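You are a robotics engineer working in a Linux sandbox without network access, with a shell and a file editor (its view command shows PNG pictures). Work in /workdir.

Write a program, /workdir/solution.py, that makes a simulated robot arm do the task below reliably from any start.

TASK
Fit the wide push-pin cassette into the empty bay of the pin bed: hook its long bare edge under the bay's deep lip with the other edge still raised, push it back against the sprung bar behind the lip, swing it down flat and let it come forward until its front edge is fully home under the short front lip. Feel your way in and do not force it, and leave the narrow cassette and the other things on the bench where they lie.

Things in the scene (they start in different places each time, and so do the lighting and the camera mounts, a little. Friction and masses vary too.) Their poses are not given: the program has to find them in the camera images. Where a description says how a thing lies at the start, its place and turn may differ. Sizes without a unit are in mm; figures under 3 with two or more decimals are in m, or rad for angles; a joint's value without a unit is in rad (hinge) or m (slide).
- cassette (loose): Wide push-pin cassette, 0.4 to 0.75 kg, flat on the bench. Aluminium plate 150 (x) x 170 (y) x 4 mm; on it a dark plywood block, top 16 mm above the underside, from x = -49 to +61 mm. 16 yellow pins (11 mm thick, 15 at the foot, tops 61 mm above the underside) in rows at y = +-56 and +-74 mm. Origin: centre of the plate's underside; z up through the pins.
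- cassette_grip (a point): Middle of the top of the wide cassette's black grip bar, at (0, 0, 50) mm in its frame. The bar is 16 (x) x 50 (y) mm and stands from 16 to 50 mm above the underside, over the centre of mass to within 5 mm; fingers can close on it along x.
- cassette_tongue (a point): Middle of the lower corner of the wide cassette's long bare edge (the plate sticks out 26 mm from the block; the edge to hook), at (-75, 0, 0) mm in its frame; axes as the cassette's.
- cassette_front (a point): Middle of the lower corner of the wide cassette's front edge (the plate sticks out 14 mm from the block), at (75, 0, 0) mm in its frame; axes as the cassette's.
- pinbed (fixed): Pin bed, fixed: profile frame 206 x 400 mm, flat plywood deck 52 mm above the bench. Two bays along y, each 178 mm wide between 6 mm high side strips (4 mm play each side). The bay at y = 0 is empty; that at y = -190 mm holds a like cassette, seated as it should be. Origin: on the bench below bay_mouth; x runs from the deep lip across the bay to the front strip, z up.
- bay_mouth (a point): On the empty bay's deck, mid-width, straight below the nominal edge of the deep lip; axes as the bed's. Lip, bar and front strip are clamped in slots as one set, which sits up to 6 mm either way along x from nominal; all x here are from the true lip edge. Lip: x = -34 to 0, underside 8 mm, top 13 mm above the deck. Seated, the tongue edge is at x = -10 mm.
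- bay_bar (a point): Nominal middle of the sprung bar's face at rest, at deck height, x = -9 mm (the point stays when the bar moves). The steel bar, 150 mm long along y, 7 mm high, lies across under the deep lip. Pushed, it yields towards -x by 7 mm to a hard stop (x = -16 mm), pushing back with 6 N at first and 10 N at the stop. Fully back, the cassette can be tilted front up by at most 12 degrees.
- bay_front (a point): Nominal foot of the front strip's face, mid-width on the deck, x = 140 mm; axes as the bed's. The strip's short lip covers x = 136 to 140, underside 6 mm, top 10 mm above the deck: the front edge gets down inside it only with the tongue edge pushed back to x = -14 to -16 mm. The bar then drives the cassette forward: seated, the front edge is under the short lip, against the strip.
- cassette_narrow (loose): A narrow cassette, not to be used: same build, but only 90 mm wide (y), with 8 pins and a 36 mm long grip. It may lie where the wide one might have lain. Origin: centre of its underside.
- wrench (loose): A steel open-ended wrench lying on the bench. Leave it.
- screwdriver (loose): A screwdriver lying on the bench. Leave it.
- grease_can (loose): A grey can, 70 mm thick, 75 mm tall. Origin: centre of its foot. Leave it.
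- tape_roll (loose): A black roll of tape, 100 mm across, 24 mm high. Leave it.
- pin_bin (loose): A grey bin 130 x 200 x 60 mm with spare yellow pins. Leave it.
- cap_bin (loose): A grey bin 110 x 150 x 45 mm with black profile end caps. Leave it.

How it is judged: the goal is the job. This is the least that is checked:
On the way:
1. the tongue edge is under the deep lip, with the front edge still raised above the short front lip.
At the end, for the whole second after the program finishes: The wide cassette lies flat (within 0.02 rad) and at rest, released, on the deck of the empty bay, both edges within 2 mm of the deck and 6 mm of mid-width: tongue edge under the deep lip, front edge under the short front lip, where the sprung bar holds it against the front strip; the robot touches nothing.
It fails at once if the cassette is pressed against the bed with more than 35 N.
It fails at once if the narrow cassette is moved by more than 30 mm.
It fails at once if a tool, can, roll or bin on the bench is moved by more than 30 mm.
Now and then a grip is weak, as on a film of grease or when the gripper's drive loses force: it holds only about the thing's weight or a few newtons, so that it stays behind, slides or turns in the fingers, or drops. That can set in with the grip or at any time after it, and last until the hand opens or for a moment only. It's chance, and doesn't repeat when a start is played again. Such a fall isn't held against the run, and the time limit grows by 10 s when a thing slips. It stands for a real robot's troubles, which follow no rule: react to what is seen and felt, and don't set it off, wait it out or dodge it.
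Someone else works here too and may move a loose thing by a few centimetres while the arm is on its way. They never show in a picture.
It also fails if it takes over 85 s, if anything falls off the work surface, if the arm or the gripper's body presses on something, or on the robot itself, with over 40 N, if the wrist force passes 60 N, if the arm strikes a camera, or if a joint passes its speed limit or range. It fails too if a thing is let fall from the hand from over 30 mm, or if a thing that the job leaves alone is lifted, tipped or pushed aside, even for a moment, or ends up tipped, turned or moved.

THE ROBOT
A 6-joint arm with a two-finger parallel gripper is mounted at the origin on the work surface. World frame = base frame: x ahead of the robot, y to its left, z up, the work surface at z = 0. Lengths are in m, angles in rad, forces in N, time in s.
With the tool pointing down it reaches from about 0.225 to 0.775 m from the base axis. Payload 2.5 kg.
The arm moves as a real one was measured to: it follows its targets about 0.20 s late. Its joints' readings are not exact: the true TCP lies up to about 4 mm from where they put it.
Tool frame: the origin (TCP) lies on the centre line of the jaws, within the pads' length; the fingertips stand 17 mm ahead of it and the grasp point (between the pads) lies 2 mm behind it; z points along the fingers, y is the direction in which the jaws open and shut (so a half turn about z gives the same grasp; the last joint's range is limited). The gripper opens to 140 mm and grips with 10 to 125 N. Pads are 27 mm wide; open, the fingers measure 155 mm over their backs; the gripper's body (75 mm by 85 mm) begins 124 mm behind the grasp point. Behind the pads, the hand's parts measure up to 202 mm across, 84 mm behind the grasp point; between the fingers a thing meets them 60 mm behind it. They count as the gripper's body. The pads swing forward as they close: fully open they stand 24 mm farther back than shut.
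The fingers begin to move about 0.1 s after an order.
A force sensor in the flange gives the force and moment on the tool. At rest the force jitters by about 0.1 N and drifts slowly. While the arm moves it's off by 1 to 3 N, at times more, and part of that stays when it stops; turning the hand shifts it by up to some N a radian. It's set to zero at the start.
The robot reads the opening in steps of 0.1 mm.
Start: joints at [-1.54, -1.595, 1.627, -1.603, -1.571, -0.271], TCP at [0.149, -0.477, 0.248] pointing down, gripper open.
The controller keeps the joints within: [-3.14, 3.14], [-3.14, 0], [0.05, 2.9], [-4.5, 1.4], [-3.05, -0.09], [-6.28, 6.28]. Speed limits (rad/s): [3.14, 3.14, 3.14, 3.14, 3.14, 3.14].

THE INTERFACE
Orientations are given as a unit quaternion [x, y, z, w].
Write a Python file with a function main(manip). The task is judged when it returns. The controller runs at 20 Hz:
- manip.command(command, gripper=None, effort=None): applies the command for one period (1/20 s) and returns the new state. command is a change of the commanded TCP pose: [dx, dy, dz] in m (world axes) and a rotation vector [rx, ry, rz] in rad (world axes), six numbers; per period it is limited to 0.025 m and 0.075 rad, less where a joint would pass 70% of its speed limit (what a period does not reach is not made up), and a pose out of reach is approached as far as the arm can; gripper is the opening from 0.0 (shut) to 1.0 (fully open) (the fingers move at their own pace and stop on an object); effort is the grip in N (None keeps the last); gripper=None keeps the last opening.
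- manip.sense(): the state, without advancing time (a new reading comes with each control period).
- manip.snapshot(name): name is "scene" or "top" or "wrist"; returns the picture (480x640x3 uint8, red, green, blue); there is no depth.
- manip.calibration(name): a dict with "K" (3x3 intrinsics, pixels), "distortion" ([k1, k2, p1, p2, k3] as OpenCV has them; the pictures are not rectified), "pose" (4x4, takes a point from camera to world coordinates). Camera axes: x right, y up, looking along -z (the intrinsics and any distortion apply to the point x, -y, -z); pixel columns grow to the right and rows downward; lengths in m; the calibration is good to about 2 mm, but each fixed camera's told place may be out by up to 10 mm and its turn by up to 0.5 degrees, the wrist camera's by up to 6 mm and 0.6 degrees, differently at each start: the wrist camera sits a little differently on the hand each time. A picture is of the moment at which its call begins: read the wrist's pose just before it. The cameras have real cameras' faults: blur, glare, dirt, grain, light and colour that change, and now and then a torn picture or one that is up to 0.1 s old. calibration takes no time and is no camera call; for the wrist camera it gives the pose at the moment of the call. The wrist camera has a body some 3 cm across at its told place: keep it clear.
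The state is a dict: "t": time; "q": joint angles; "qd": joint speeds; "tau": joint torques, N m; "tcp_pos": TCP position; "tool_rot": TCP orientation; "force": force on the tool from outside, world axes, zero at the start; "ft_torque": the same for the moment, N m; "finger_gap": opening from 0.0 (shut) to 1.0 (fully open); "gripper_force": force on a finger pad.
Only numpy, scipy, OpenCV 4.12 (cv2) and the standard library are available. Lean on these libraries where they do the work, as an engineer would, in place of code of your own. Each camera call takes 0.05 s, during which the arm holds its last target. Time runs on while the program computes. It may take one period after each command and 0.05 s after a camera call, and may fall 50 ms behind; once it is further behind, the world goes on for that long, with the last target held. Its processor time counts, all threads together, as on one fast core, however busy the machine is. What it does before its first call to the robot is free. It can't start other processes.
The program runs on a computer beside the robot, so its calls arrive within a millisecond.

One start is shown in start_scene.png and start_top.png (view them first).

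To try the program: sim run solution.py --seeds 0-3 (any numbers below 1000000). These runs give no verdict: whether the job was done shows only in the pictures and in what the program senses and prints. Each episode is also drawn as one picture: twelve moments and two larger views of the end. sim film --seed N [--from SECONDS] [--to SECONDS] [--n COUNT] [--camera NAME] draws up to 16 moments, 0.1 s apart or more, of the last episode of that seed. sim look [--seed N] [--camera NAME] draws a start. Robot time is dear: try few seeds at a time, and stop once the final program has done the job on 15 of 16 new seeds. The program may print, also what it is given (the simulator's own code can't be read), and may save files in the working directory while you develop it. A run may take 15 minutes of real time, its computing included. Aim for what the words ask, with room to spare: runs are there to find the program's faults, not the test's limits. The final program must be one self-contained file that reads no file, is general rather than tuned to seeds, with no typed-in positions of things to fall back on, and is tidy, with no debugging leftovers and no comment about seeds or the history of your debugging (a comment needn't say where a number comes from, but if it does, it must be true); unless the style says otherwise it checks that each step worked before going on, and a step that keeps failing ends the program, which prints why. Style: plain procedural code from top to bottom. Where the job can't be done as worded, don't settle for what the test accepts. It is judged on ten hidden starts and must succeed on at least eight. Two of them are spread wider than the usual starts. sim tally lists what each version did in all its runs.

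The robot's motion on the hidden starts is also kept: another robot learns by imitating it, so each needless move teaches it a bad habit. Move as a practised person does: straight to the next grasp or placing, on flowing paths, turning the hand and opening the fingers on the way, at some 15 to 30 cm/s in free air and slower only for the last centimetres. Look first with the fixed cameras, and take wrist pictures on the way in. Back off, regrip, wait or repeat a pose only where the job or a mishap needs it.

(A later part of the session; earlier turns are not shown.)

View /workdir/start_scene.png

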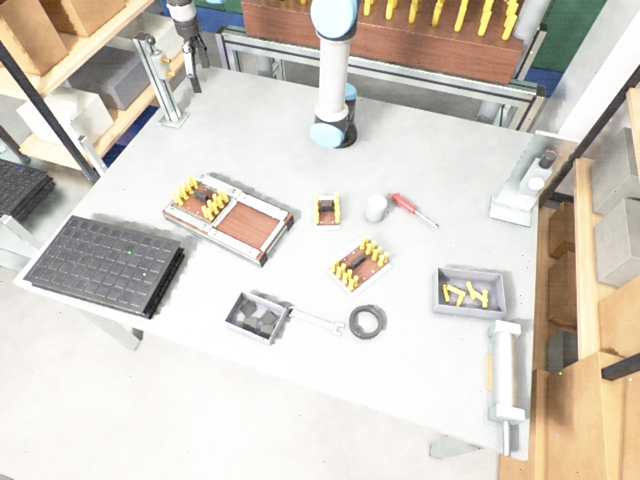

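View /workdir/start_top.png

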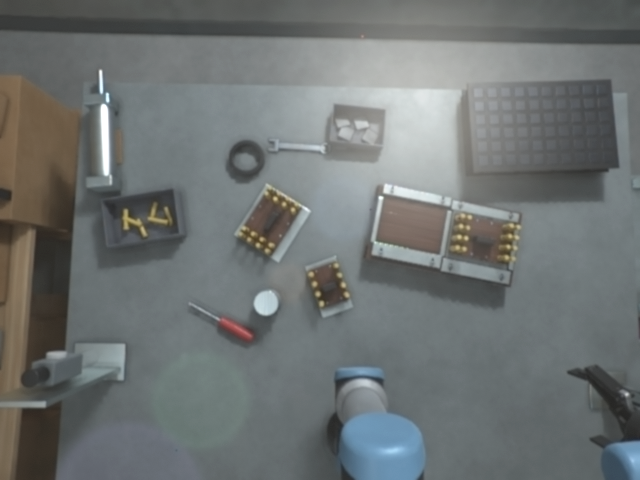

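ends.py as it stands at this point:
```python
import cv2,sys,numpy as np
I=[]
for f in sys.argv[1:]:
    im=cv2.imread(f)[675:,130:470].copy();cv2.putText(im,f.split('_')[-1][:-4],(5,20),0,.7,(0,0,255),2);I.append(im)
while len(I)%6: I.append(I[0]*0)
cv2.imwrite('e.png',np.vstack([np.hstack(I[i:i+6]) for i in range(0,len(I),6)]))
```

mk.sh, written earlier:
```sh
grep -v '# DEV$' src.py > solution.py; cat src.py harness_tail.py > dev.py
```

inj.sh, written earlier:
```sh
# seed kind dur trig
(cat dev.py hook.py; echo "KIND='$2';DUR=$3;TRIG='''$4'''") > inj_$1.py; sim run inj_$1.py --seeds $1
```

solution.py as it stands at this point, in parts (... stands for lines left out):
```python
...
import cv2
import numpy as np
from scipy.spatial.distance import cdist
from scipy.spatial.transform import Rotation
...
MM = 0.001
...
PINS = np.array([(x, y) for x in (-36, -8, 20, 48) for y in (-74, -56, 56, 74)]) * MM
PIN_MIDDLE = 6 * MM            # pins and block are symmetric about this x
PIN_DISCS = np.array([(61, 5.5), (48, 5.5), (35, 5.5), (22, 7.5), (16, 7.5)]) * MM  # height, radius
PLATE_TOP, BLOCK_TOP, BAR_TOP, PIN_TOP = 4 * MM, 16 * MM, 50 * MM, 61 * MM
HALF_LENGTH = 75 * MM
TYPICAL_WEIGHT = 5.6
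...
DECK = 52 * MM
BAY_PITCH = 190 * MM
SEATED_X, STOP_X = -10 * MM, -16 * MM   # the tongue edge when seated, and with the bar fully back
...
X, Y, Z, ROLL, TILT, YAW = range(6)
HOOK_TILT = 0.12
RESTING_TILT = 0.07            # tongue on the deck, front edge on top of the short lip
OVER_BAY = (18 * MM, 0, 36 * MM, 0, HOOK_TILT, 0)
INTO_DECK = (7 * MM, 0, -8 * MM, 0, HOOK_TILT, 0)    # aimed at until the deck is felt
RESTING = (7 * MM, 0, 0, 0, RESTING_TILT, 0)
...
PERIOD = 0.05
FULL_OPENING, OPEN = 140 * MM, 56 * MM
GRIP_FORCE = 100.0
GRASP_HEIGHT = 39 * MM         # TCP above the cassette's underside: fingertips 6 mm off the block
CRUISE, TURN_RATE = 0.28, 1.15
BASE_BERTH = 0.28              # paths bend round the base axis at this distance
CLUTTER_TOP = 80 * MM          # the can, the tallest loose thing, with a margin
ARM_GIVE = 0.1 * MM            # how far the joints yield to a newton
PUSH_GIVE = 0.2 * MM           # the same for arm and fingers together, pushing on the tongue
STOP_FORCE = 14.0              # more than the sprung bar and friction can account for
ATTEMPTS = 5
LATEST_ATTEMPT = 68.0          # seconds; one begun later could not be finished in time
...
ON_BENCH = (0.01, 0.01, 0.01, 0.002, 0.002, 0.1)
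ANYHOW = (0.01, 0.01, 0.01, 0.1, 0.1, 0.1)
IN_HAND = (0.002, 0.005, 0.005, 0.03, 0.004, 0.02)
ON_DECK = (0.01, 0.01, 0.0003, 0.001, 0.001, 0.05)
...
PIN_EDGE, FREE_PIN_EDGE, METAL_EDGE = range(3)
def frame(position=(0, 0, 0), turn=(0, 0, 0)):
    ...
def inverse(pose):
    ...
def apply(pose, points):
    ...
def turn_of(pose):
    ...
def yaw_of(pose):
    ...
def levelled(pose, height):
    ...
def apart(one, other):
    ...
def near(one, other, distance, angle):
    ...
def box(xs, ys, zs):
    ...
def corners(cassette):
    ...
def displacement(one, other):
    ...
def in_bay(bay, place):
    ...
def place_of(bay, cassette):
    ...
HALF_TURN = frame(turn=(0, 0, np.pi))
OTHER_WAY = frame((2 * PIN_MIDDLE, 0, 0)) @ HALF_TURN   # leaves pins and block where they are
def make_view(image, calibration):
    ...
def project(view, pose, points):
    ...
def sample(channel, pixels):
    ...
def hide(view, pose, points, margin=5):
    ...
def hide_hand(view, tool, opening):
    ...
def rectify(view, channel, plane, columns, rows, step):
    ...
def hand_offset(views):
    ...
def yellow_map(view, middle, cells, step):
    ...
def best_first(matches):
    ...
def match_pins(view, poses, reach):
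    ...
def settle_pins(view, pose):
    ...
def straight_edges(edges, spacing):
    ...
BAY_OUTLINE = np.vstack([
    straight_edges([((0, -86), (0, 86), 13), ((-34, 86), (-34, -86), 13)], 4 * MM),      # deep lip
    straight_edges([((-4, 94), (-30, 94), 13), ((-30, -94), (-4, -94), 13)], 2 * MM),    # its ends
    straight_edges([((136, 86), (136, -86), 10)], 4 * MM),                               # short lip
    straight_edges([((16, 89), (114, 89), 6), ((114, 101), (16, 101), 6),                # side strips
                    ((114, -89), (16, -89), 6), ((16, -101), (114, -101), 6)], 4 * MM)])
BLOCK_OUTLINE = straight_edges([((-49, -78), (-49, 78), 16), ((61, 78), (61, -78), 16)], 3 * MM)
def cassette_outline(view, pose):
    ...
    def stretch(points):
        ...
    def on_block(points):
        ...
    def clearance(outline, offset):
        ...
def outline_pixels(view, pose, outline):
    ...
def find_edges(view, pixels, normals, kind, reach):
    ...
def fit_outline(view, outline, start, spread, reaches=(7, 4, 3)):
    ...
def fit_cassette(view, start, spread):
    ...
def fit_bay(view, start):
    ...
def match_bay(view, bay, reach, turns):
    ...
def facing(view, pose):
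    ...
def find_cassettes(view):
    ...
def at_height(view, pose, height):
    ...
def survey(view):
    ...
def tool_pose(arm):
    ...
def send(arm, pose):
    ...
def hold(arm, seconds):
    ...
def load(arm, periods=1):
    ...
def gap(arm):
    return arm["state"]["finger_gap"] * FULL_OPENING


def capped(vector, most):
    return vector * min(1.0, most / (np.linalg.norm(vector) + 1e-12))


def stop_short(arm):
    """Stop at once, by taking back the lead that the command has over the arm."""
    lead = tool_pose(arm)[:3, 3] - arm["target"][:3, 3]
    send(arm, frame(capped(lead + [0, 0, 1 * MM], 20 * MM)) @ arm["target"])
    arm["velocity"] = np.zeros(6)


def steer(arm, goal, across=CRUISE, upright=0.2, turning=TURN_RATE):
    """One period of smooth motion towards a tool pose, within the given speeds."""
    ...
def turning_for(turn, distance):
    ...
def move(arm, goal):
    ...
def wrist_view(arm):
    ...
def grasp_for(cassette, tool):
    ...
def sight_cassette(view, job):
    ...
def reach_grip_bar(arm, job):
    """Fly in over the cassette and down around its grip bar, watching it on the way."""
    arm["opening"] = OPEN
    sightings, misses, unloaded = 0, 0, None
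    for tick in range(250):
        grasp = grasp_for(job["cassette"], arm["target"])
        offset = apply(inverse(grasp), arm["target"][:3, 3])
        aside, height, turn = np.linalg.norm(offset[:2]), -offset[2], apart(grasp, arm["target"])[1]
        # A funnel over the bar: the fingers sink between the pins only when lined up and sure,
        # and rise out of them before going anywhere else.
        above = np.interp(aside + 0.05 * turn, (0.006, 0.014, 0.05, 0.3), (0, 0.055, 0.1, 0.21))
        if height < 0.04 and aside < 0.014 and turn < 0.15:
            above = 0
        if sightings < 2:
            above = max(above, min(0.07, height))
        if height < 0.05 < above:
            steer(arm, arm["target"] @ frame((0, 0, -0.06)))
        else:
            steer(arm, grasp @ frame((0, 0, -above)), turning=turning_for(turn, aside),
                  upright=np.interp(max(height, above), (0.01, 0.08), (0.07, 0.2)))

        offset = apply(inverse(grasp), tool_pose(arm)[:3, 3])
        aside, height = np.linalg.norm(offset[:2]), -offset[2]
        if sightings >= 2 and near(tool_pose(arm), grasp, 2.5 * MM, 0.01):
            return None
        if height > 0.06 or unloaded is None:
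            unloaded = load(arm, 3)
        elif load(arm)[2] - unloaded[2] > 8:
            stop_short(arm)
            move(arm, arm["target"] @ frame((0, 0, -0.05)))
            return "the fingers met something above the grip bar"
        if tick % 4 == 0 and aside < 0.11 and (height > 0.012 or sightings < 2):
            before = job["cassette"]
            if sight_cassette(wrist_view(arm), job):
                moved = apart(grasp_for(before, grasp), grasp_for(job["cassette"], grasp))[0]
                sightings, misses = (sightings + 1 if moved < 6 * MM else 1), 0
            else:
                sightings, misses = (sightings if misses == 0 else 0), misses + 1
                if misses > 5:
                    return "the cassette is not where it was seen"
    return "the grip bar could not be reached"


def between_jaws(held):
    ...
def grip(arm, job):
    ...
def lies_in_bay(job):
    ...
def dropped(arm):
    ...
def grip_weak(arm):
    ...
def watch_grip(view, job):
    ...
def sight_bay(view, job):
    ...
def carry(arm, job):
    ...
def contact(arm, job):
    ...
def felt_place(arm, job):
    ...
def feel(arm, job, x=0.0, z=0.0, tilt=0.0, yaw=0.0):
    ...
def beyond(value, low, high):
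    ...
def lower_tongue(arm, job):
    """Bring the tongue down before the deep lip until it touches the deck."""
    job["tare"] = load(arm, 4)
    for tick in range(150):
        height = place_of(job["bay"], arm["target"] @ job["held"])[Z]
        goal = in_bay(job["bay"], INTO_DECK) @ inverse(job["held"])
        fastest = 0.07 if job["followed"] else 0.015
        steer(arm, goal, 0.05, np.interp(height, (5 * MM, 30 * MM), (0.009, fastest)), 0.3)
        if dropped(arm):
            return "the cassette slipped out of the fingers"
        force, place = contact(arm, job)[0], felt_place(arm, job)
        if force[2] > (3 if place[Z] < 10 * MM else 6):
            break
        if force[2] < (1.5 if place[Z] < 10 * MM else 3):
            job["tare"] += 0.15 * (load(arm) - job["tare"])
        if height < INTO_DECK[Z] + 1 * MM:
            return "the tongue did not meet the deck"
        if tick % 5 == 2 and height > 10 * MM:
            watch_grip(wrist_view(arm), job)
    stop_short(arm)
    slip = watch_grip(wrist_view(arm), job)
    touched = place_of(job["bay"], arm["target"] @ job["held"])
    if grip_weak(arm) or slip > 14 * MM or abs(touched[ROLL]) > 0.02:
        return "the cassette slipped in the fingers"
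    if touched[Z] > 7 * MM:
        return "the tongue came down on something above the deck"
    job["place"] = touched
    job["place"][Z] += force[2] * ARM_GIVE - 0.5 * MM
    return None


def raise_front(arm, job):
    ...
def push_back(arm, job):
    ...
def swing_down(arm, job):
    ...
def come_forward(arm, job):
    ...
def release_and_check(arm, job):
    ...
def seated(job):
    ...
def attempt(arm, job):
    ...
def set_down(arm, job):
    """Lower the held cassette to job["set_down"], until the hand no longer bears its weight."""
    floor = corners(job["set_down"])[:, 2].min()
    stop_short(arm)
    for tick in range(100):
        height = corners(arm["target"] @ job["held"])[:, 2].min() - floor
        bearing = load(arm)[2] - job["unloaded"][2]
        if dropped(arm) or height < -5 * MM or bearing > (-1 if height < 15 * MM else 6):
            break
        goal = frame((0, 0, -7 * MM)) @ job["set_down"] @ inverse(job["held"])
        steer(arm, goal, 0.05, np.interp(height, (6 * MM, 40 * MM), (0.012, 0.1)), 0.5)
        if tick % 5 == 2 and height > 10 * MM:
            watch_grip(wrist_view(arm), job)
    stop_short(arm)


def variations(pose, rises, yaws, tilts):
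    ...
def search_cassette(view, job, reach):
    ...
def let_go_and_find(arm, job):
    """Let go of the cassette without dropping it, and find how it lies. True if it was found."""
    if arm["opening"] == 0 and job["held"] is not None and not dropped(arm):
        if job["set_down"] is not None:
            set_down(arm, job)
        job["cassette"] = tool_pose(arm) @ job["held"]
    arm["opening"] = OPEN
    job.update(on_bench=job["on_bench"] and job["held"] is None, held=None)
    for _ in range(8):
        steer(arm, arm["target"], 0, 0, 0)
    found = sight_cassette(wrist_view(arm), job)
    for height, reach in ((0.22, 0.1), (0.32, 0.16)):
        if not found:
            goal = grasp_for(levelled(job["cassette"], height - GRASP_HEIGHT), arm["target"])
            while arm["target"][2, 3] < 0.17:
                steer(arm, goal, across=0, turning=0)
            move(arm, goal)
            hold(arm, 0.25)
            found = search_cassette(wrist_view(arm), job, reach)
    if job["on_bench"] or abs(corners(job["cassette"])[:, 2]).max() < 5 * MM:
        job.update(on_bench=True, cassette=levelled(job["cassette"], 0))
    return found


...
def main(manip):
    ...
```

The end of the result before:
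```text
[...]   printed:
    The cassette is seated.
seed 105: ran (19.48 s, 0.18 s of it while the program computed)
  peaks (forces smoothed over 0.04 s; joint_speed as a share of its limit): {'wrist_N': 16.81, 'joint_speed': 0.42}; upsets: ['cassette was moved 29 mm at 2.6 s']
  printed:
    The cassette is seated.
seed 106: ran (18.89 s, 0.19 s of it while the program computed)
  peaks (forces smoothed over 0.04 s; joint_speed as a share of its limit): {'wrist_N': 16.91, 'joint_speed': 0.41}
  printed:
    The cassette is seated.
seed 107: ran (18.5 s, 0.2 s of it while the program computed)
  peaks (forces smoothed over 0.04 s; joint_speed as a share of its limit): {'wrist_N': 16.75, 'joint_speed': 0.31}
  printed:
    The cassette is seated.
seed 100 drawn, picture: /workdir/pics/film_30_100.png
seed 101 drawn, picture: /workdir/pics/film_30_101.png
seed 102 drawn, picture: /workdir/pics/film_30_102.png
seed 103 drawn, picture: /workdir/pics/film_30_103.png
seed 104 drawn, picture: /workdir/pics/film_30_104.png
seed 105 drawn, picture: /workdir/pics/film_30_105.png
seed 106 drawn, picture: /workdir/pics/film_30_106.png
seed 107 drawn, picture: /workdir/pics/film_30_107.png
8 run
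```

```bash
cd /workdir; sim run solution.py --seeds 108-115 | grep -v drawn; python3 ends.py $(ls pics/film_*_1[01][0-9].png); sim tally | tail -3
```

View /workdir/e.png

```text
seed 108: ran (16.7 s, 0.2 s of it while the program computed)
  peaks (forces smoothed over 0.04 s; joint_speed as a share of its limit): {'wrist_N': 17.1, 'joint_speed': 0.21}; upsets: ['cassette was moved 27 mm at 2.3 s']
  printed:
    The cassette is seated.
seed 109: ran (20.33 s, 0.23 s of it while the program computed)
  peaks (forces smoothed over 0.04 s; joint_speed as a share of its limit): {'wrist_N': 16.65, 'joint_speed': 0.31}
  printed:
    Mishap at 4.4 s: the grip is too weak to lift with.
    The cassette is seated.
seed 110: ran (21.39 s, 0.19 s of it while the program computed)
  peaks (forces smoothed over 0.04 s; joint_speed as a share of its limit): {'wrist_N': 24.7, 'joint_speed': 0.4}
  printed:
    Mishap at 5.1 s: the cassette slipped as it was lifted.
    The cassette is seated.
seed 111: ran (20.27 s, 0.17 s of it while the program computed)
  peaks (forces smoothed over 0.04 s; joint_speed as a share of its limit): {'wrist_N': 16.78, 'joint_speed': 0.3}
  printed:
    The cassette is seated.
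seed 112: ran (17.02 s, 0.17 s of it while the program computed)
  peaks (forces smoothed over 0.04 s; joint_speed as a share of its limit): {'wrist_N': 17.45, 'joint_speed': 0.46}
  printed:
    The cassette is seated.
seed 113: ran (18.66 s, 0.16 s of it while the program computed)
  peaks (forces smoothed over 0.04 s; joint_speed as a share of its limit): {'wrist_N': 15.94, 'joint_speed': 0.42}
  printed:
    The cassette is seated.
seed 114: ran (19.27 s, 0.22 s of it while the program computed)
  peaks (forces smoothed over 0.04 s; joint_speed as a share of its limit): {'wrist_N': 16.77, 'joint_speed': 0.41}
  printed:
    The cassette is seated.
seed 115: ran (17.04 s, 0.19 s of it while the program computed)
  peaks (forces smoothed over 0.04 s; joint_speed as a share of its limit): {'wrist_N': 17.0, 'joint_speed': 0.47}
  printed:
    The cassette is seated.
8 run
version 11, inj_14.py: 1 runs, on seeds 14; peak wrist force 17 N, highest fall 0 mm, largest shift of a thing to be left alone 0 mm
version 12, inj_15.py: 1 runs, on seeds 15; peak wrist force 16 N, highest fall 0 mm, largest shift of a thing to be left alone 0 mm
version 13, solution.py as it stands: 16 runs, on seeds 100-115; peak wrist force 25 N, highest fall 0 mm, largest shift of a thing to be left alone 0 mm
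```

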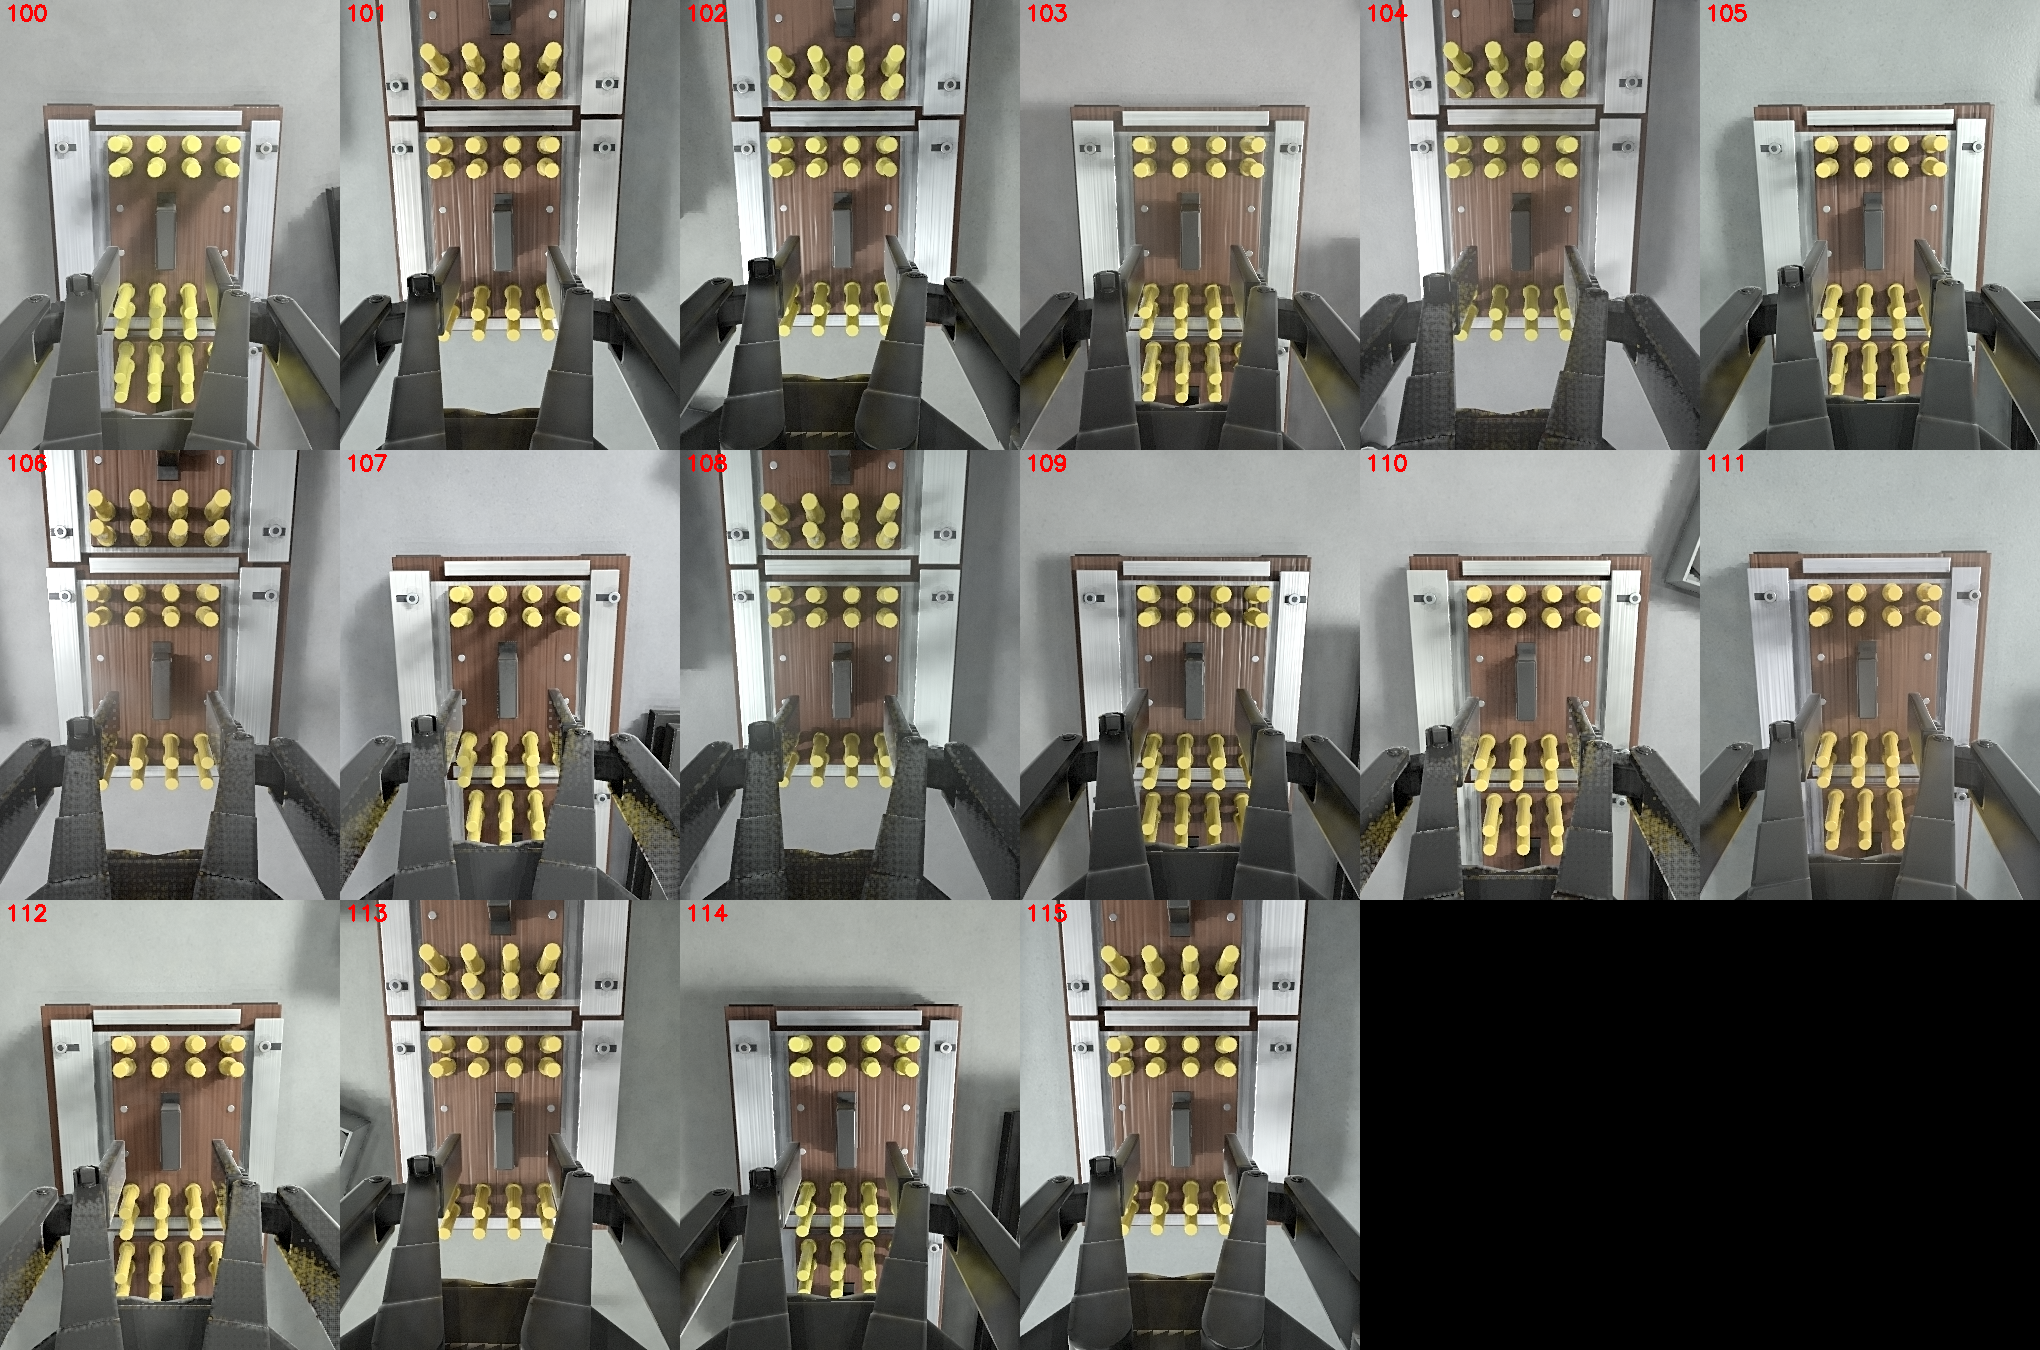

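```bash
cd /workdir; f=$(sim film --seed 110 --from 4.5 --to 6.0 --n 16 --camera wrist | sed 's/picture: //'); cp $f z1.png; mkdir -p dev_files; mv ex1.py grab.py ctl.py vis.py t?.py inj_*.py hook.py inj.sh an.py ends.py u.py harness_tail.py dev.py src.py mk.sh L d r dev_files/; rm -f m*.png f*.png z2.png e.png; rm -rf __pycache__; ls; wc -l solution.py
```

View /workdir/z1.png

```text
dev_files
pics
solution.py
start_scene.png
start_top.png
z1.png
983 solution.py
```

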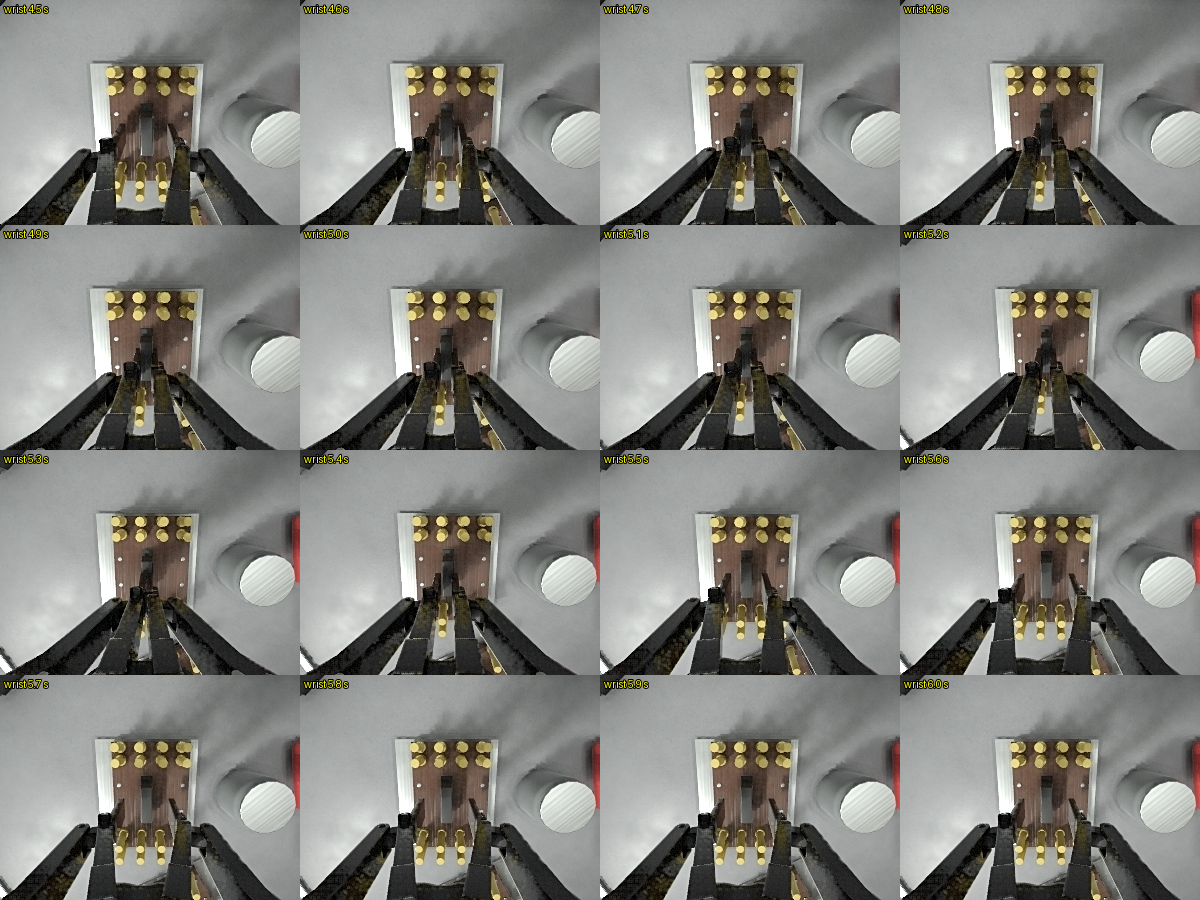

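```bash
cd /workdir; rm z1.png; cd dev_files; python3 - <<'E'
s=open('src.py').read()
def rep(a,b):
    global s
    assert s.count(a)==1,(s.count(a),a); s=s.replace(a,b)
rep('''def stop_short(arm):
    """Stop at once, by taking back the lead that the command has over the arm."""
    lead = tool_pose(arm)[:3, 3] - arm["target"][:3, 3]
''','''def stop_short(arm, share=1.0):
    """Stop at once, by taking back the lead that the command has over the arm. With all of it
    the arm returns to where it is now; with half it comes to rest without turning back."""
    lead = share * (tool_pose(arm)[:3, 3] - arm["target"][:3, 3])
''')
rep('''    stop_short(arm)
    for tick in range(100):
''','''    stop_short(arm, 0.5)
    hold(arm, 0.15)
    for tick in range(100):
        if tick % 5 == 0:
            watch_grip(wrist_view(arm), job)
''')
rep('''(0.012, 0.1)), 0.5)
        if tick % 5 == 2 and height > 10 * MM:
            watch_grip(wrist_view(arm), job)
''','''(0.012, 0.1)), 0.5)
''')
rep('''        if job["set_down"] is not None:
            set_down(arm, job)
        job["cassette"] = tool_pose(arm) @ job["held"]
''','''        if job["set_down"] is not None:
            set_down(arm, job)
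        if not dropped(arm):
            job["cassette"] = tool_pose(arm) @ job["held"]
''')
open('src.py','w').write(s)
E
sh mk.sh; mv solution.py ../solution.py; cd ..; mkdir -p r
(cat dev_files/dev.py dev_files/hook.py; echo "KIND='open';DUR=2;TRIG='''len(_D['log'])>20 and _D['log'][-1]['cmd'][2]>0.003'''") > inj.py; sim run inj.py --seeds 16
(cat dev_files/dev.py dev_files/hook.py; echo "KIND='open';DUR=1;TRIG='''s['tcp_pos'][2]>0.055'''") > inj.py; sim run inj.py --seeds 17
python3 -c "
import pickle,glob
for f in sorted(glob.glob('r/*')):
  D=pickle.load(open(f,'rb'));t0=[float(m.split()[0]) for m in D['msg'] if 'INJECT' in m][0]
  print('\n'.join(m[:120] for m in D['msg'] if t0<=float(m.split()[0])<t0+3))
  for l in D['log']:
    if t0<l['t']<t0+2: print('%.2f z=%.1f Fz=%.1f gap=%.0f'%(l['t'],l['tcp_pos'][2]*1e3,l['force'][2],l['finger_gap']*140),end=' | ')
  print()
"
```

```text
seed 16: ran (21.66 s, 0.21 s of it while the program computed)
  peaks (forces smoothed over 0.04 s; joint_speed as a share of its limit): {'wrist_N': 16.3, 'joint_speed': 0.25}; upsets: ['cassette was moved 20 mm at 3.2 s']
  printed:
    [5.6] Mishap at 5.6 s: the grip is too weak to lift with.
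    [20.3] The cassette is seated.
    saved r/000_3e70.pkl
seed 16 drawn, picture: /workdir/pics/film_39_16.png
1 run
seed 17: ran (23.29 s, 0.19 s of it while the program computed)
  peaks (forces smoothed over 0.04 s; joint_speed as a share of its limit): {'wrist_N': 31.07, 'joint_speed': 0.33}
  printed:
    [6.0] Mishap at 6.0 s: the grip is too weak to lift with.
    [21.9] The cassette is seated.
    saved r/001_22bc.pkl
seed 17 drawn, picture: /workdir/pics/film_40_17.png
1 run
5.41 INJECT [0.595 0.29  0.04 ]
5.56 PRINT Mishap at 5.6 s: the grip is too weak to lift with.
5.76 watch 0.983 [0.17, 1.11, -10.65, 0.33, -0.02, -0.11]
6.06 watch 0.960 [0.25, 1.12, -11.25, 0.29, -0.01, -0.15]
6.36 watch 0.977 [0.1, 1.22, -10.98, 0.42, 0.09, -0.1]
6.86 sight 0.972 [593.69, 289.46, 0.64, 0.44, 0.38, 78.18] 0.23816308
6.86 seated? [ 175.5  568.9  -52.     0.    -0.  1430. ]
6.96 sight 0.960 [593.94, 289.56, 0.8, 0.1, 0.09, 78.14] 0.22824226
7.21 sight 0.944 [593.93, 289.54, 0.69, 0.09, 0.08, 78.12] 0.2368092
8.06 grip 0.988 [-0.06, 0.0, 39.58, -179.97, -0.0, -90.0] [0.12, -0.02, 39.85, -179.96, -0.07, -89.96] 0.012
5.46 z=39.8 Fz=-7.5 gap=12 | 5.51 z=40.8 Fz=-8.7 gap=12 | 5.56 z=43.7 Fz=-0.9 gap=18 | 5.61 z=48.4 Fz=-0.8 gap=19 | 5.66 z=52.7 Fz=-5.5 gap=11 | 5.71 z=54.5 Fz=-6.6 gap=10 | 5.76 z=54.9 Fz=-7.2 gap=10 | 5.86 z=55.0 Fz=-7.5 gap=10 | 5.91 z=55.0 Fz=-7.4 gap=10 | 5.96 z=54.8 Fz=-7.3 gap=10 | 6.01 z=54.5 Fz=-7.6 gap=10 | 6.06 z=54.0 Fz=-7.4 gap=10 | 6.16 z=53.1 Fz=-7.2 gap=10 | 6.21 z=52.6 Fz=-7.3 gap=10 | 6.26 z=52.2 Fz=-6.7 gap=10 | 6.31 z=51.7 Fz=-6.6 gap=10 | 6.36 z=51.3 Fz=2.5 gap=10 | 6.46 z=51.1 Fz=12.7 gap=10 | 6.51 z=51.2 Fz=7.7 gap=10 | 6.56 z=51.3 Fz=-0.0 gap=10 | 6.61 z=51.1 Fz=-0.5 gap=20 | 6.66 z=51.6 Fz=-0.1 gap=32 | 6.71 z=51.9 Fz=-0.0 gap=45 | 6.76 z=52.1 Fz=-0.2 gap=55 | 6.81 z=52.2 Fz=-0.2 gap=56 | 6.86 z=52.2 Fz=-0.2 gap=56 | 6.96 z=52.3 Fz=0.1 gap=56 | 7.06 z=52.3 Fz=-0.2 gap=56 | 7.11 z=52.3 Fz=-0.3 gap=56 | 7.16 z=52.3 Fz=-0.2 gap=56 | 7.21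 z=52.3 Fz=-0.2 gap=56 | 7.31 z=52.3 Fz=-0.4 gap=56 | 7.36 z=52.2 Fz=0.1 gap=56 | 7.41 z=51.5 Fz=0.1 gap=56 | 
5.84 INJECT [0.473 0.23  0.06 ]
5.99 PRINT Mishap at 6.0 s: the grip is too weak to lift with.
6.19 watch 0.988 [0.04, -0.62, -12.83, -0.34, 0.18, -0.07]
6.49 watch 0.994 [0.05, -0.6, -13.28, -0.37, 0.17, -0.07]
6.79 watch 0.971 [0.0, -0.46, -13.26, -0.26, 0.19, -0.06]
7.09 watch 0.989 [-0.03, -0.53, -13.44, -0.34, 0.2, -0.04]
7.39 watch 0.971 [-0.09, -0.54, -13.46, -0.34, 0.23, -0.02]
7.69 watch 0.983 [-0.11, -0.56, -13.47, -0.36, 0.23, -0.01]
7.99 watch 0.971 [-0.08, -0.67, -13.38, -0.5, 0.2, -0.04]
8.54 sight 0.923 [472.93, 230.17, 0.8, -0.02, 0.56, -13.77] 0.1646048
8.54 seated? [ -80.   394.3  -52.     0.    -0.  -189.8]
8.64 sight 0.927 [473.21, 230.14, 0.8, 0.01, 0.11, -13.79] 0.16793624
5.84 z=60.5 Fz=-6.4 gap=12 | 5.89 z=66.5 Fz=-7.7 gap=12 | 5.94 z=73.1 Fz=-7.3 gap=12 | 5.99 z=80.8 Fz=-0.4 gap=18 | 6.04 z=89.0 Fz=-8.7 gap=11 | 6.09 z=96.1 Fz=-1.9 gap=10 | 6.14 z=98.9 Fz=-4.9 gap=10 | 6.19 z=99.3 Fz=-6.5 gap=10 | 6.29 z=99.1 Fz=-6.6 gap=10 | 6.34 z=98.9 Fz=-6.2 gap=10 | 6.39 z=98.1 Fz=-6.0 gap=10 | 6.44 z=96.4 Fz=-5.4 gap=10 | 6.49 z=93.8 Fz=-5.4 gap=10 | 6.59 z=87.2 Fz=-6.7 gap=10 | 6.64 z=84.3 Fz=-5.8 gap=10 | 6.69 z=81.6 Fz=-6.5 gap=10 | 6.74 z=78.8 Fz=-5.9 gap=10 | 6.79 z=76.1 Fz=-6.3 gap=10 | 6.89 z=71.3 Fz=-6.6 gap=10 | 6.94 z=69.6 Fz=-6.6 gap=10 | 6.99 z=68.0 Fz=-6.9 gap=10 | 7.04 z=66.4 Fz=-6.5 gap=10 | 7.09 z=65.0 Fz=-6.2 gap=10 | 7.19 z=62.5 Fz=-6.2 gap=10 | 7.24 z=61.6 Fz=-6.0 gap=10 | 7.29 z=60.9 Fz=-6.5 gap=10 | 7.34 z=60.1 Fz=-6.0 gap=10 | 7.39 z=59.4 Fz=-6.1 gap=10 | 7.49 z=58.1 Fz=-6.3 gap=10 | 7.54 z=57.6 Fz=-6.1 gap=10 | 7.59 z=57.1 Fz=-6.2 gap=10 | 7.64 z=56.6 Fz=-5.8 gap=10 | 7.69 z=56.1 Fz=-6.1 gap=10 | 7.79 z=55.0 Fz=-6.2 gap=10 |
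```

```bash
cd /workdir; python3 -c "
import pickle,glob,numpy as np
D=pickle.load(open(glob.glob('r/001*')[0],'rb'))
print('\n'.join(m[:150] for m in D['msg'] if float(m.split()[0])>7.9 and 'watch' not in m))
for l in D['log']:
    if 5.9<l['t']<6.2 or 7.8<l['t']<8.4 or np.linalg.norm(l['force'])>18.5: print('%.2f z=%.1f'%(l['t'],l['tcp_pos'][2]*1e3),l['force'].round(1),round(l['finger_gap']*140),round(l['gripper_force']))
" | head -70
```

```text
8.54 sight 0.923 [472.93, 230.17, 0.8, -0.02, 0.56, -13.77] 0.1646048
8.54 seated? [ -80.   394.3  -52.     0.    -0.  -189.8]
8.64 sight 0.927 [473.21, 230.14, 0.8, 0.01, 0.11, -13.79] 0.16793624
8.89 sight 0.951 [473.13, 230.19, 0.72, 0.01, 0.12, -13.78] 0.17431083
9.14 sight 0.960 [473.19, 230.22, 0.89, 0.03, 0.11, -13.8] 0.16478327
9.79 grip 0.959 [0.08, 0.0, 39.54, 179.99, -0.0, -90.0] [-0.12, 0.05, 39.42, 179.95, -0.09, -90.26] 0.012
12.49 bay 0.905 [469.06, -165.22, 51.54, 0.01, 0.01, -3.16]
12.74 bay 0.885 [469.95, -164.32, 51.91, -0.0, 0.01, -3.77]
12.99 bay 1.000 [469.15, -164.09, 52.01, 0.01, -0.0, -3.34]
13.24 bay 1.000 [469.18, -164.13, 52.03, 0.0, -0.0, -3.44]
15.09 touch [0.3 0.1 5.5] [ 6.700e+00  1.000e-01 -4.000e-01  5.000e-01  1.189e+02 -1.000e-01]
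15.09 touched [ 6.7e+00  1.0e-01  5.0e-01 -0.0e+00  1.2e+02  1.0e-01] 0.000
17.44 stop [14.1  1.1  0.5] [-16.9   0.4   0.9   0.4 123.5   3.5]
19.99 swung [9.1 1.7 8. ] 3.225 [-17.    0.3   1.2   0.  -17.    3.7]
21.94 sight 0.953 [533.77, -167.48, 53.0, 0.01, 0.77, -3.2] 0.1871171
21.94 seated? [-10.3   0.2   2.    0.2 -13.4   4.3]
21.94 PRINT The cassette is seated.
5.94 z=73.1 [ 1.4 -0.  -7.3] 12 98
5.99 z=80.8 [ 2.3  0.3 -0.4] 18 0
6.04 z=89.0 [ 1.2 -1.1 -8.7] 11 79
6.09 z=96.1 [ 1.6  0.3 -1.9] 10 100
6.14 z=98.9 [ 1.5  0.2 -4.9] 10 100
6.19 z=99.3 [ 1.3  0.3 -6.5] 10 100
7.84 z=54.6 [ 1.4  0.1 -6.5] 10 100
7.89 z=54.1 [ 1.5  0.3 -5.9] 10 100
7.94 z=53.6 [ 1.2  0.5 -5.7] 10 100
7.99 z=53.1 [ 0.6  1.  -3.1] 10 100
8.09 z=52.9 [-11.1  -3.1  23. ] 10 103
8.14 z=52.8 [-14.7  -4.4  30.9] 10 103
8.19 z=52.9 [-11.5  -3.3  22.9] 10 103
8.24 z=53.0 [-5.4 -1.7  9.1] 10 101
8.29 z=52.9 [ 1.4 -0.3  0.9] 20 0
8.34 z=53.2 [1.2 0.1 0.7] 32 0
8.39 z=53.5 [ 1.2 -0.1  0.4] 45 0
```

```bash
cd /workdir/dev_files; python3 - <<'E'
s=open('src.py').read()
def rep(a,b):
    global s
    assert s.count(a)==1,(s.count(a),a); s=s.replace(a,b)
rep('''    for tick in range(100):
        if tick % 5 == 0:
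            watch_grip(wrist_view(arm), job)
''','''    height = np.inf
    for tick in range(120):
        if tick % 5 == 0 and height > 10 * MM:
            watch_grip(wrist_view(arm), job)
''')
rep('bearing > (-1 if height < 15 * MM else 6)','bearing > (-2 if height < 15 * MM else 6)')
rep('(6 * MM, 40 * MM), (0.012, 0.1))','(3 * MM, 40 * MM), (0.006, 0.1))')
open('src.py','w').write(s)
E
sh mk.sh; mv solution.py ../solution.py; cd ..; rm r/*
(cat dev_files/dev.py dev_files/hook.py; echo "KIND='open';DUR=1;TRIG='''s['tcp_pos'][2]>0.055'''") > inj.py; sim run inj.py --seeds 17
(sed 's/slip > 14 \* MM/slip > 6 * MM/' dev_files/dev.py; cat dev_files/hook.py; echo "KIND='open';DUR=1;TRIG='''s['tcp_pos'][2]>0.14'''") > inj.py; sim run inj.py --seeds 18
python3 -c "
import pickle,glob
for f in sorted(glob.glob('r/*')):
  D=pickle.load(open(f,'rb'));t0=[float(m.split()[0]) for m in D['msg'] if 'Mishap' in m][0]
  print(' '.join('%.0f'%l['force'][2] for l in D['log'] if t0-.5<l['t']<t0+4))
  print('\n'.join(m[:120] for m in D['msg'] if 'seated?' in m or 'touch' in m))
"
```

```text
seed 17: ran (22.45 s, 0.15 s of it while the program computed)
  peaks (forces smoothed over 0.04 s; joint_speed as a share of its limit): {'wrist_N': 17.28, 'joint_speed': 0.33}
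  printed:
    [5.4] Mishap at 5.4 s: the grip is too weak to lift with.
    [21.1] The cassette is seated.
    saved r/000_1fa3.pkl
seed 17 drawn, picture: /workdir/pics/film_41_17.png
1 run
seed 18: ran (21.71 s, 0.21 s of it while the program computed)
  peaks (forces smoothed over 0.04 s; joint_speed as a share of its limit): {'wrist_N': 17.15, 'joint_speed': 0.25}; upsets: ['cassette was moved 35 mm at 3.2 s']
  printed:
    [10.1] Mishap at 10.1 s: the cassette slipped in the fingers.
    [20.4] The cassette is seated.
    saved r/001_bec6.pkl
seed 18 drawn, picture: /workdir/pics/film_42_18.png
1 run
3 -7 -8 -8 -8 -6 -8 -7 1 -9 -2 -5 -6 -7 -6 -6 -6 -5 -6 -5 -6 -6 -6 -7 -6 -6 -6 -6 -7 -7 -6 -7 -6 -6 -6 -6 -7 -7 -7 -7 -6 -6 -6 -6 -6 -6 -5 4 10 5 -3 0 1 1 1 1 1 1 1 1 1 1 1 1 1 1 1 -0 0 0 0 1 0 0 0 0 12 12 13 4
0.00 seated? [ -88.7  406.   -52.     0.    -0.  -171.2]
7.95 seated? [ -80.3  394.3  -52.     0.    -0.  -189.2]
14.25 touch [ 0.5 -0.1  5.5] [ 6.700e+00  1.000e-01 -4.000e-01  5.000e-01  1.189e+02 -1.000e-01]
14.25 touched [ 6.7e+00  1.0e-01  5.0e-01 -0.0e+00  1.2e+02  2.0e-01] 0.000
21.10 seated? [-10.3   0.2   2.1   0.2 -13.5   2.9]
-7 -7 -7 -7 -7 -7 -6 -4 -3 -2 -3 -4 -5 -6 -7 -7 -7 -7 -7 -7 -7 -7 -7 -6 -4 -2 -0 2 1 -1 0 0 0 0 -0 -0 0 0 -0 -0 -0 -0 0 1 1 -0 -0 -0 -0 0 0 0 0 0 0 16 11 11 8 1 -4 -5 -5 -6 -7 -7 -7 -7 -7 -7 -7 -7 -7 -7 -7 -7 -7 -7 -7 -7 -7 -7 -7 -7
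0.00 seated? [ 56.2 430.3 -52.    0.   -0.  862.5]
10.11 touch [0.4 1.7 3.8] [ 6.600e+00  4.000e-01  2.200e+00  1.000e+00  1.188e+02 -1.000e-01]
10.11 touched [  6.7   0.    3.4  -6.4 120.    0. ] 0.013
11.51 seated? [ 7.3  0.3  2.8 -6.  65.3 -2.1]
20.36 seated? [ -9.7   0.6   3.  -10.   -5.9   2.5]
```

```bash
cd /workdir; rm -rf r inj.py __pycache__; grep -c -e 'DEV' -e 'LOG(' -e 'FEEL(' solution.py; sim run solution.py --seeds 200-207 | grep -v -e drawn -e printed;  sim run solution.py --seeds 208-215 | grep -v -e drawn -e printed; python3 dev_files/ends.py $(ls pics/film_*_2[01][0-9].png); sim tally | tail -1
```

View /workdir/e.png

```text
0
seed 200: ran (19.67 s, 0.17 s of it while the program computed)
  peaks (forces smoothed over 0.04 s; joint_speed as a share of its limit): {'wrist_N': 16.5, 'joint_speed': 0.4}
    The cassette is seated.
seed 201: ran (19.27 s, 0.17 s of it while the program computed)
  peaks (forces smoothed over 0.04 s; joint_speed as a share of its limit): {'wrist_N': 16.73, 'joint_speed': 0.28}
    The cassette is seated.
seed 202: ran (19.58 s, 0.18 s of it while the program computed)
  peaks (forces smoothed over 0.04 s; joint_speed as a share of its limit): {'wrist_N': 16.0, 'joint_speed': 0.58}
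    The cassette is seated.
seed 203: ran (19.01 s, 0.16 s of it while the program computed)
  peaks (forces smoothed over 0.04 s; joint_speed as a share of its limit): {'wrist_N': 16.37, 'joint_speed': 0.25}; upsets: ['cassette was moved 23 mm at 3.3 s']
    The cassette is seated.
seed 204: ran (19.55 s, 0.2 s of it while the program computed)
  peaks (forces smoothed over 0.04 s; joint_speed as a share of its limit): {'wrist_N': 16.57, 'joint_speed': 0.5}
    The cassette is seated.
seed 205: ran (19.04 s, 0.24 s of it while the program computed)
  peaks (forces smoothed over 0.04 s; joint_speed as a share of its limit): {'wrist_N': 16.24, 'joint_speed': 0.49}; upsets: ['cassette was moved 21 mm at 3.0 s']
    The cassette is seated.
seed 206: ran (17.89 s, 0.19 s of it while the program computed)
  peaks (forces smoothed over 0.04 s; joint_speed as a share of its limit): {'wrist_N': 16.6, 'joint_speed': 0.48}; upsets: ['cassette was moved 22 mm at 2.9 s']
    The cassette is seated.
seed 207: ran (17.38 s, 0.18 s of it while the program computed)
  peaks (forces smoothed over 0.04 s; joint_speed as a share of its limit): {'wrist_N': 16.17, 'joint_speed': 0.34}; upsets: ['cassette was moved 16 mm at 2.2 s']
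    The cassette is seated.
8 run
seed 208: ran (19.09 s, 0.19 s of it while the program computed)
  peaks (forces smoothed over 0.04 s; joint_speed as a share of its limit): {'wrist_N': 16.72, 'joint_speed': 0.5}
    The cassette is seated.
seed 209: ran (19.28 s, 0.18 s of it while the program computed)
  peaks (forces smoothed over 0.04 s; joint_speed as a share of its limit): {'wrist_N': 16.24, 'joint_speed': 0.43}
    The cassette is seated.
seed 210: ran (18.69 s, 0.24 s of it while the program computed)
  peaks (forces smoothed over 0.04 s; joint_speed as a share of its limit): {'wrist_N': 16.57, 'joint_speed': 0.39}; upsets: ['cassette was moved 23 mm at 3.4 s']
    The cassette is seated.
seed 211: ran (18.44 s, 0.19 s of it while the program computed)
  peaks (forces smoothed over 0.04 s; joint_speed as a share of its limit): {'wrist_N': 16.06, 'joint_speed': 0.35}; upsets: ['cassette was moved 22 mm at 2.6 s']
    The cassette is seated.
seed 212: ran (20.2 s, 0.25 s of it while the program computed)
  peaks (forces smoothed over 0.04 s; joint_speed as a share of its limit): {'wrist_N': 16.47, 'joint_speed': 0.51}
    Mishap at 5.1 s: the cassette slipped as it was lifted.
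    The cassette is seated.
seed 213: ran (19.27 s, 0.17 s of it while the program computed)
  peaks (forces smoothed over 0.04 s; joint_speed as a share of its limit): {'wrist_N': 16.55, 'joint_speed': 0.39}
    The cassette is seated.
seed 214: ran (17.61 s, 0.21 s of it while the program computed)
  peaks (forces smoothed over 0.04 s; joint_speed as a share of its limit): {'wrist_N': 16.28, 'joint_speed': 0.25}; upsets: ['cassette was moved 24 mm at 2.6 s']
    The cassette is seated.
seed 215: ran (21.95 s, 0.2 s of it while the program computed)
  peaks (forces smoothed over 0.04 s; joint_speed as a share of its limit): {'wrist_N': 17.53, 'joint_speed': 0.44}; upsets: ['cassette was moved 25 mm at 2.7 s']
    Mishap at 5.3 s: the cassette slipped out of the fingers.
    The cassette is seated.
8 run
version 18, solution.py as it stands: 16 runs, on seeds 200-215; peak wrist force 18 N, highest fall 7 mm, largest shift of a thing to be left alone 0 mm
```

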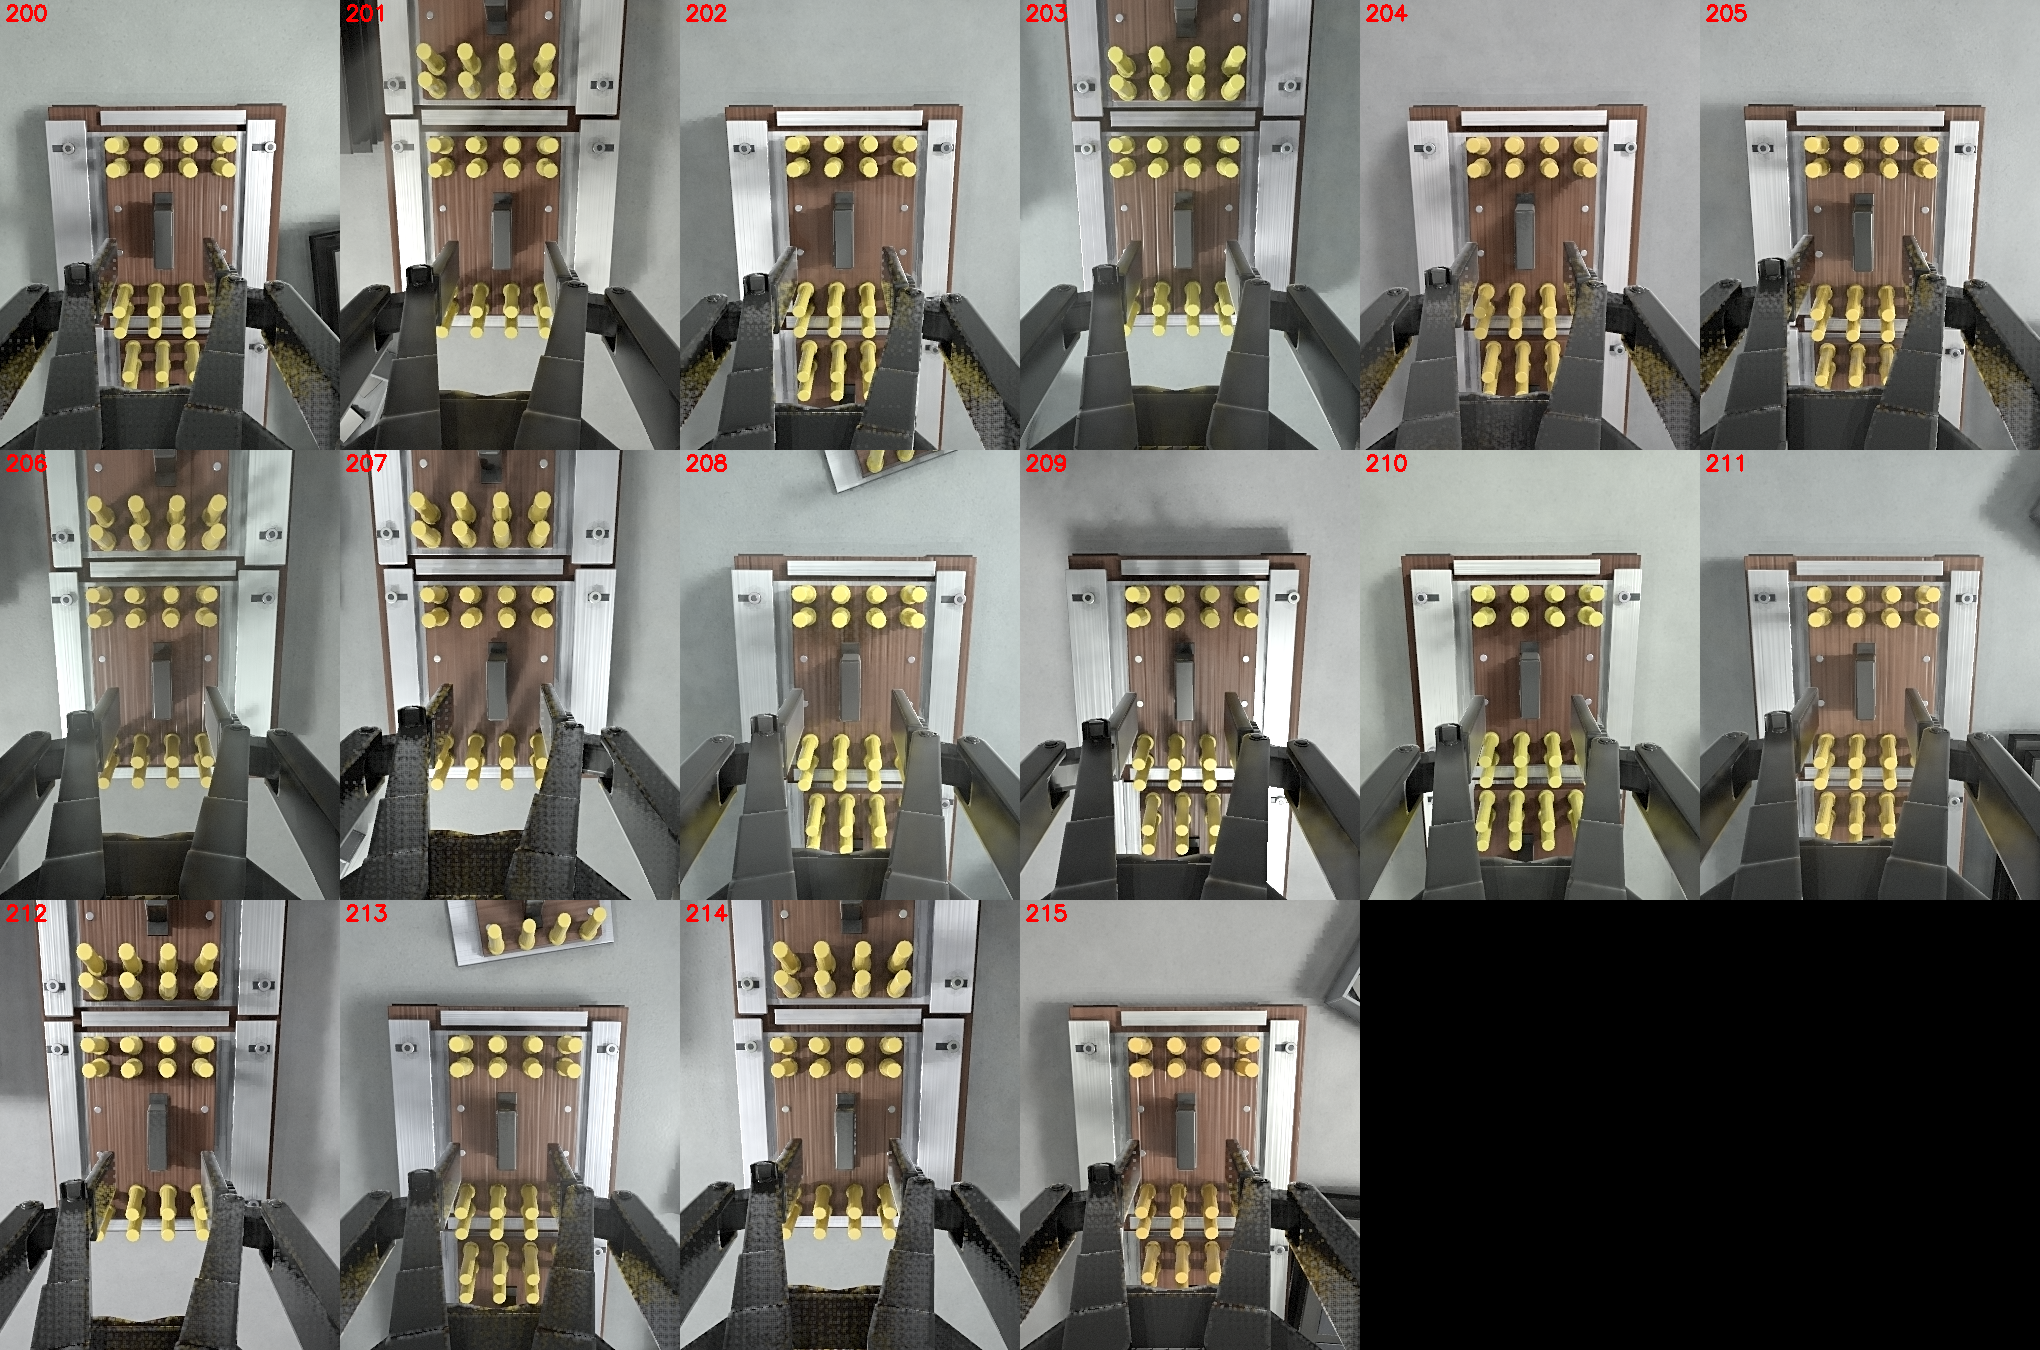

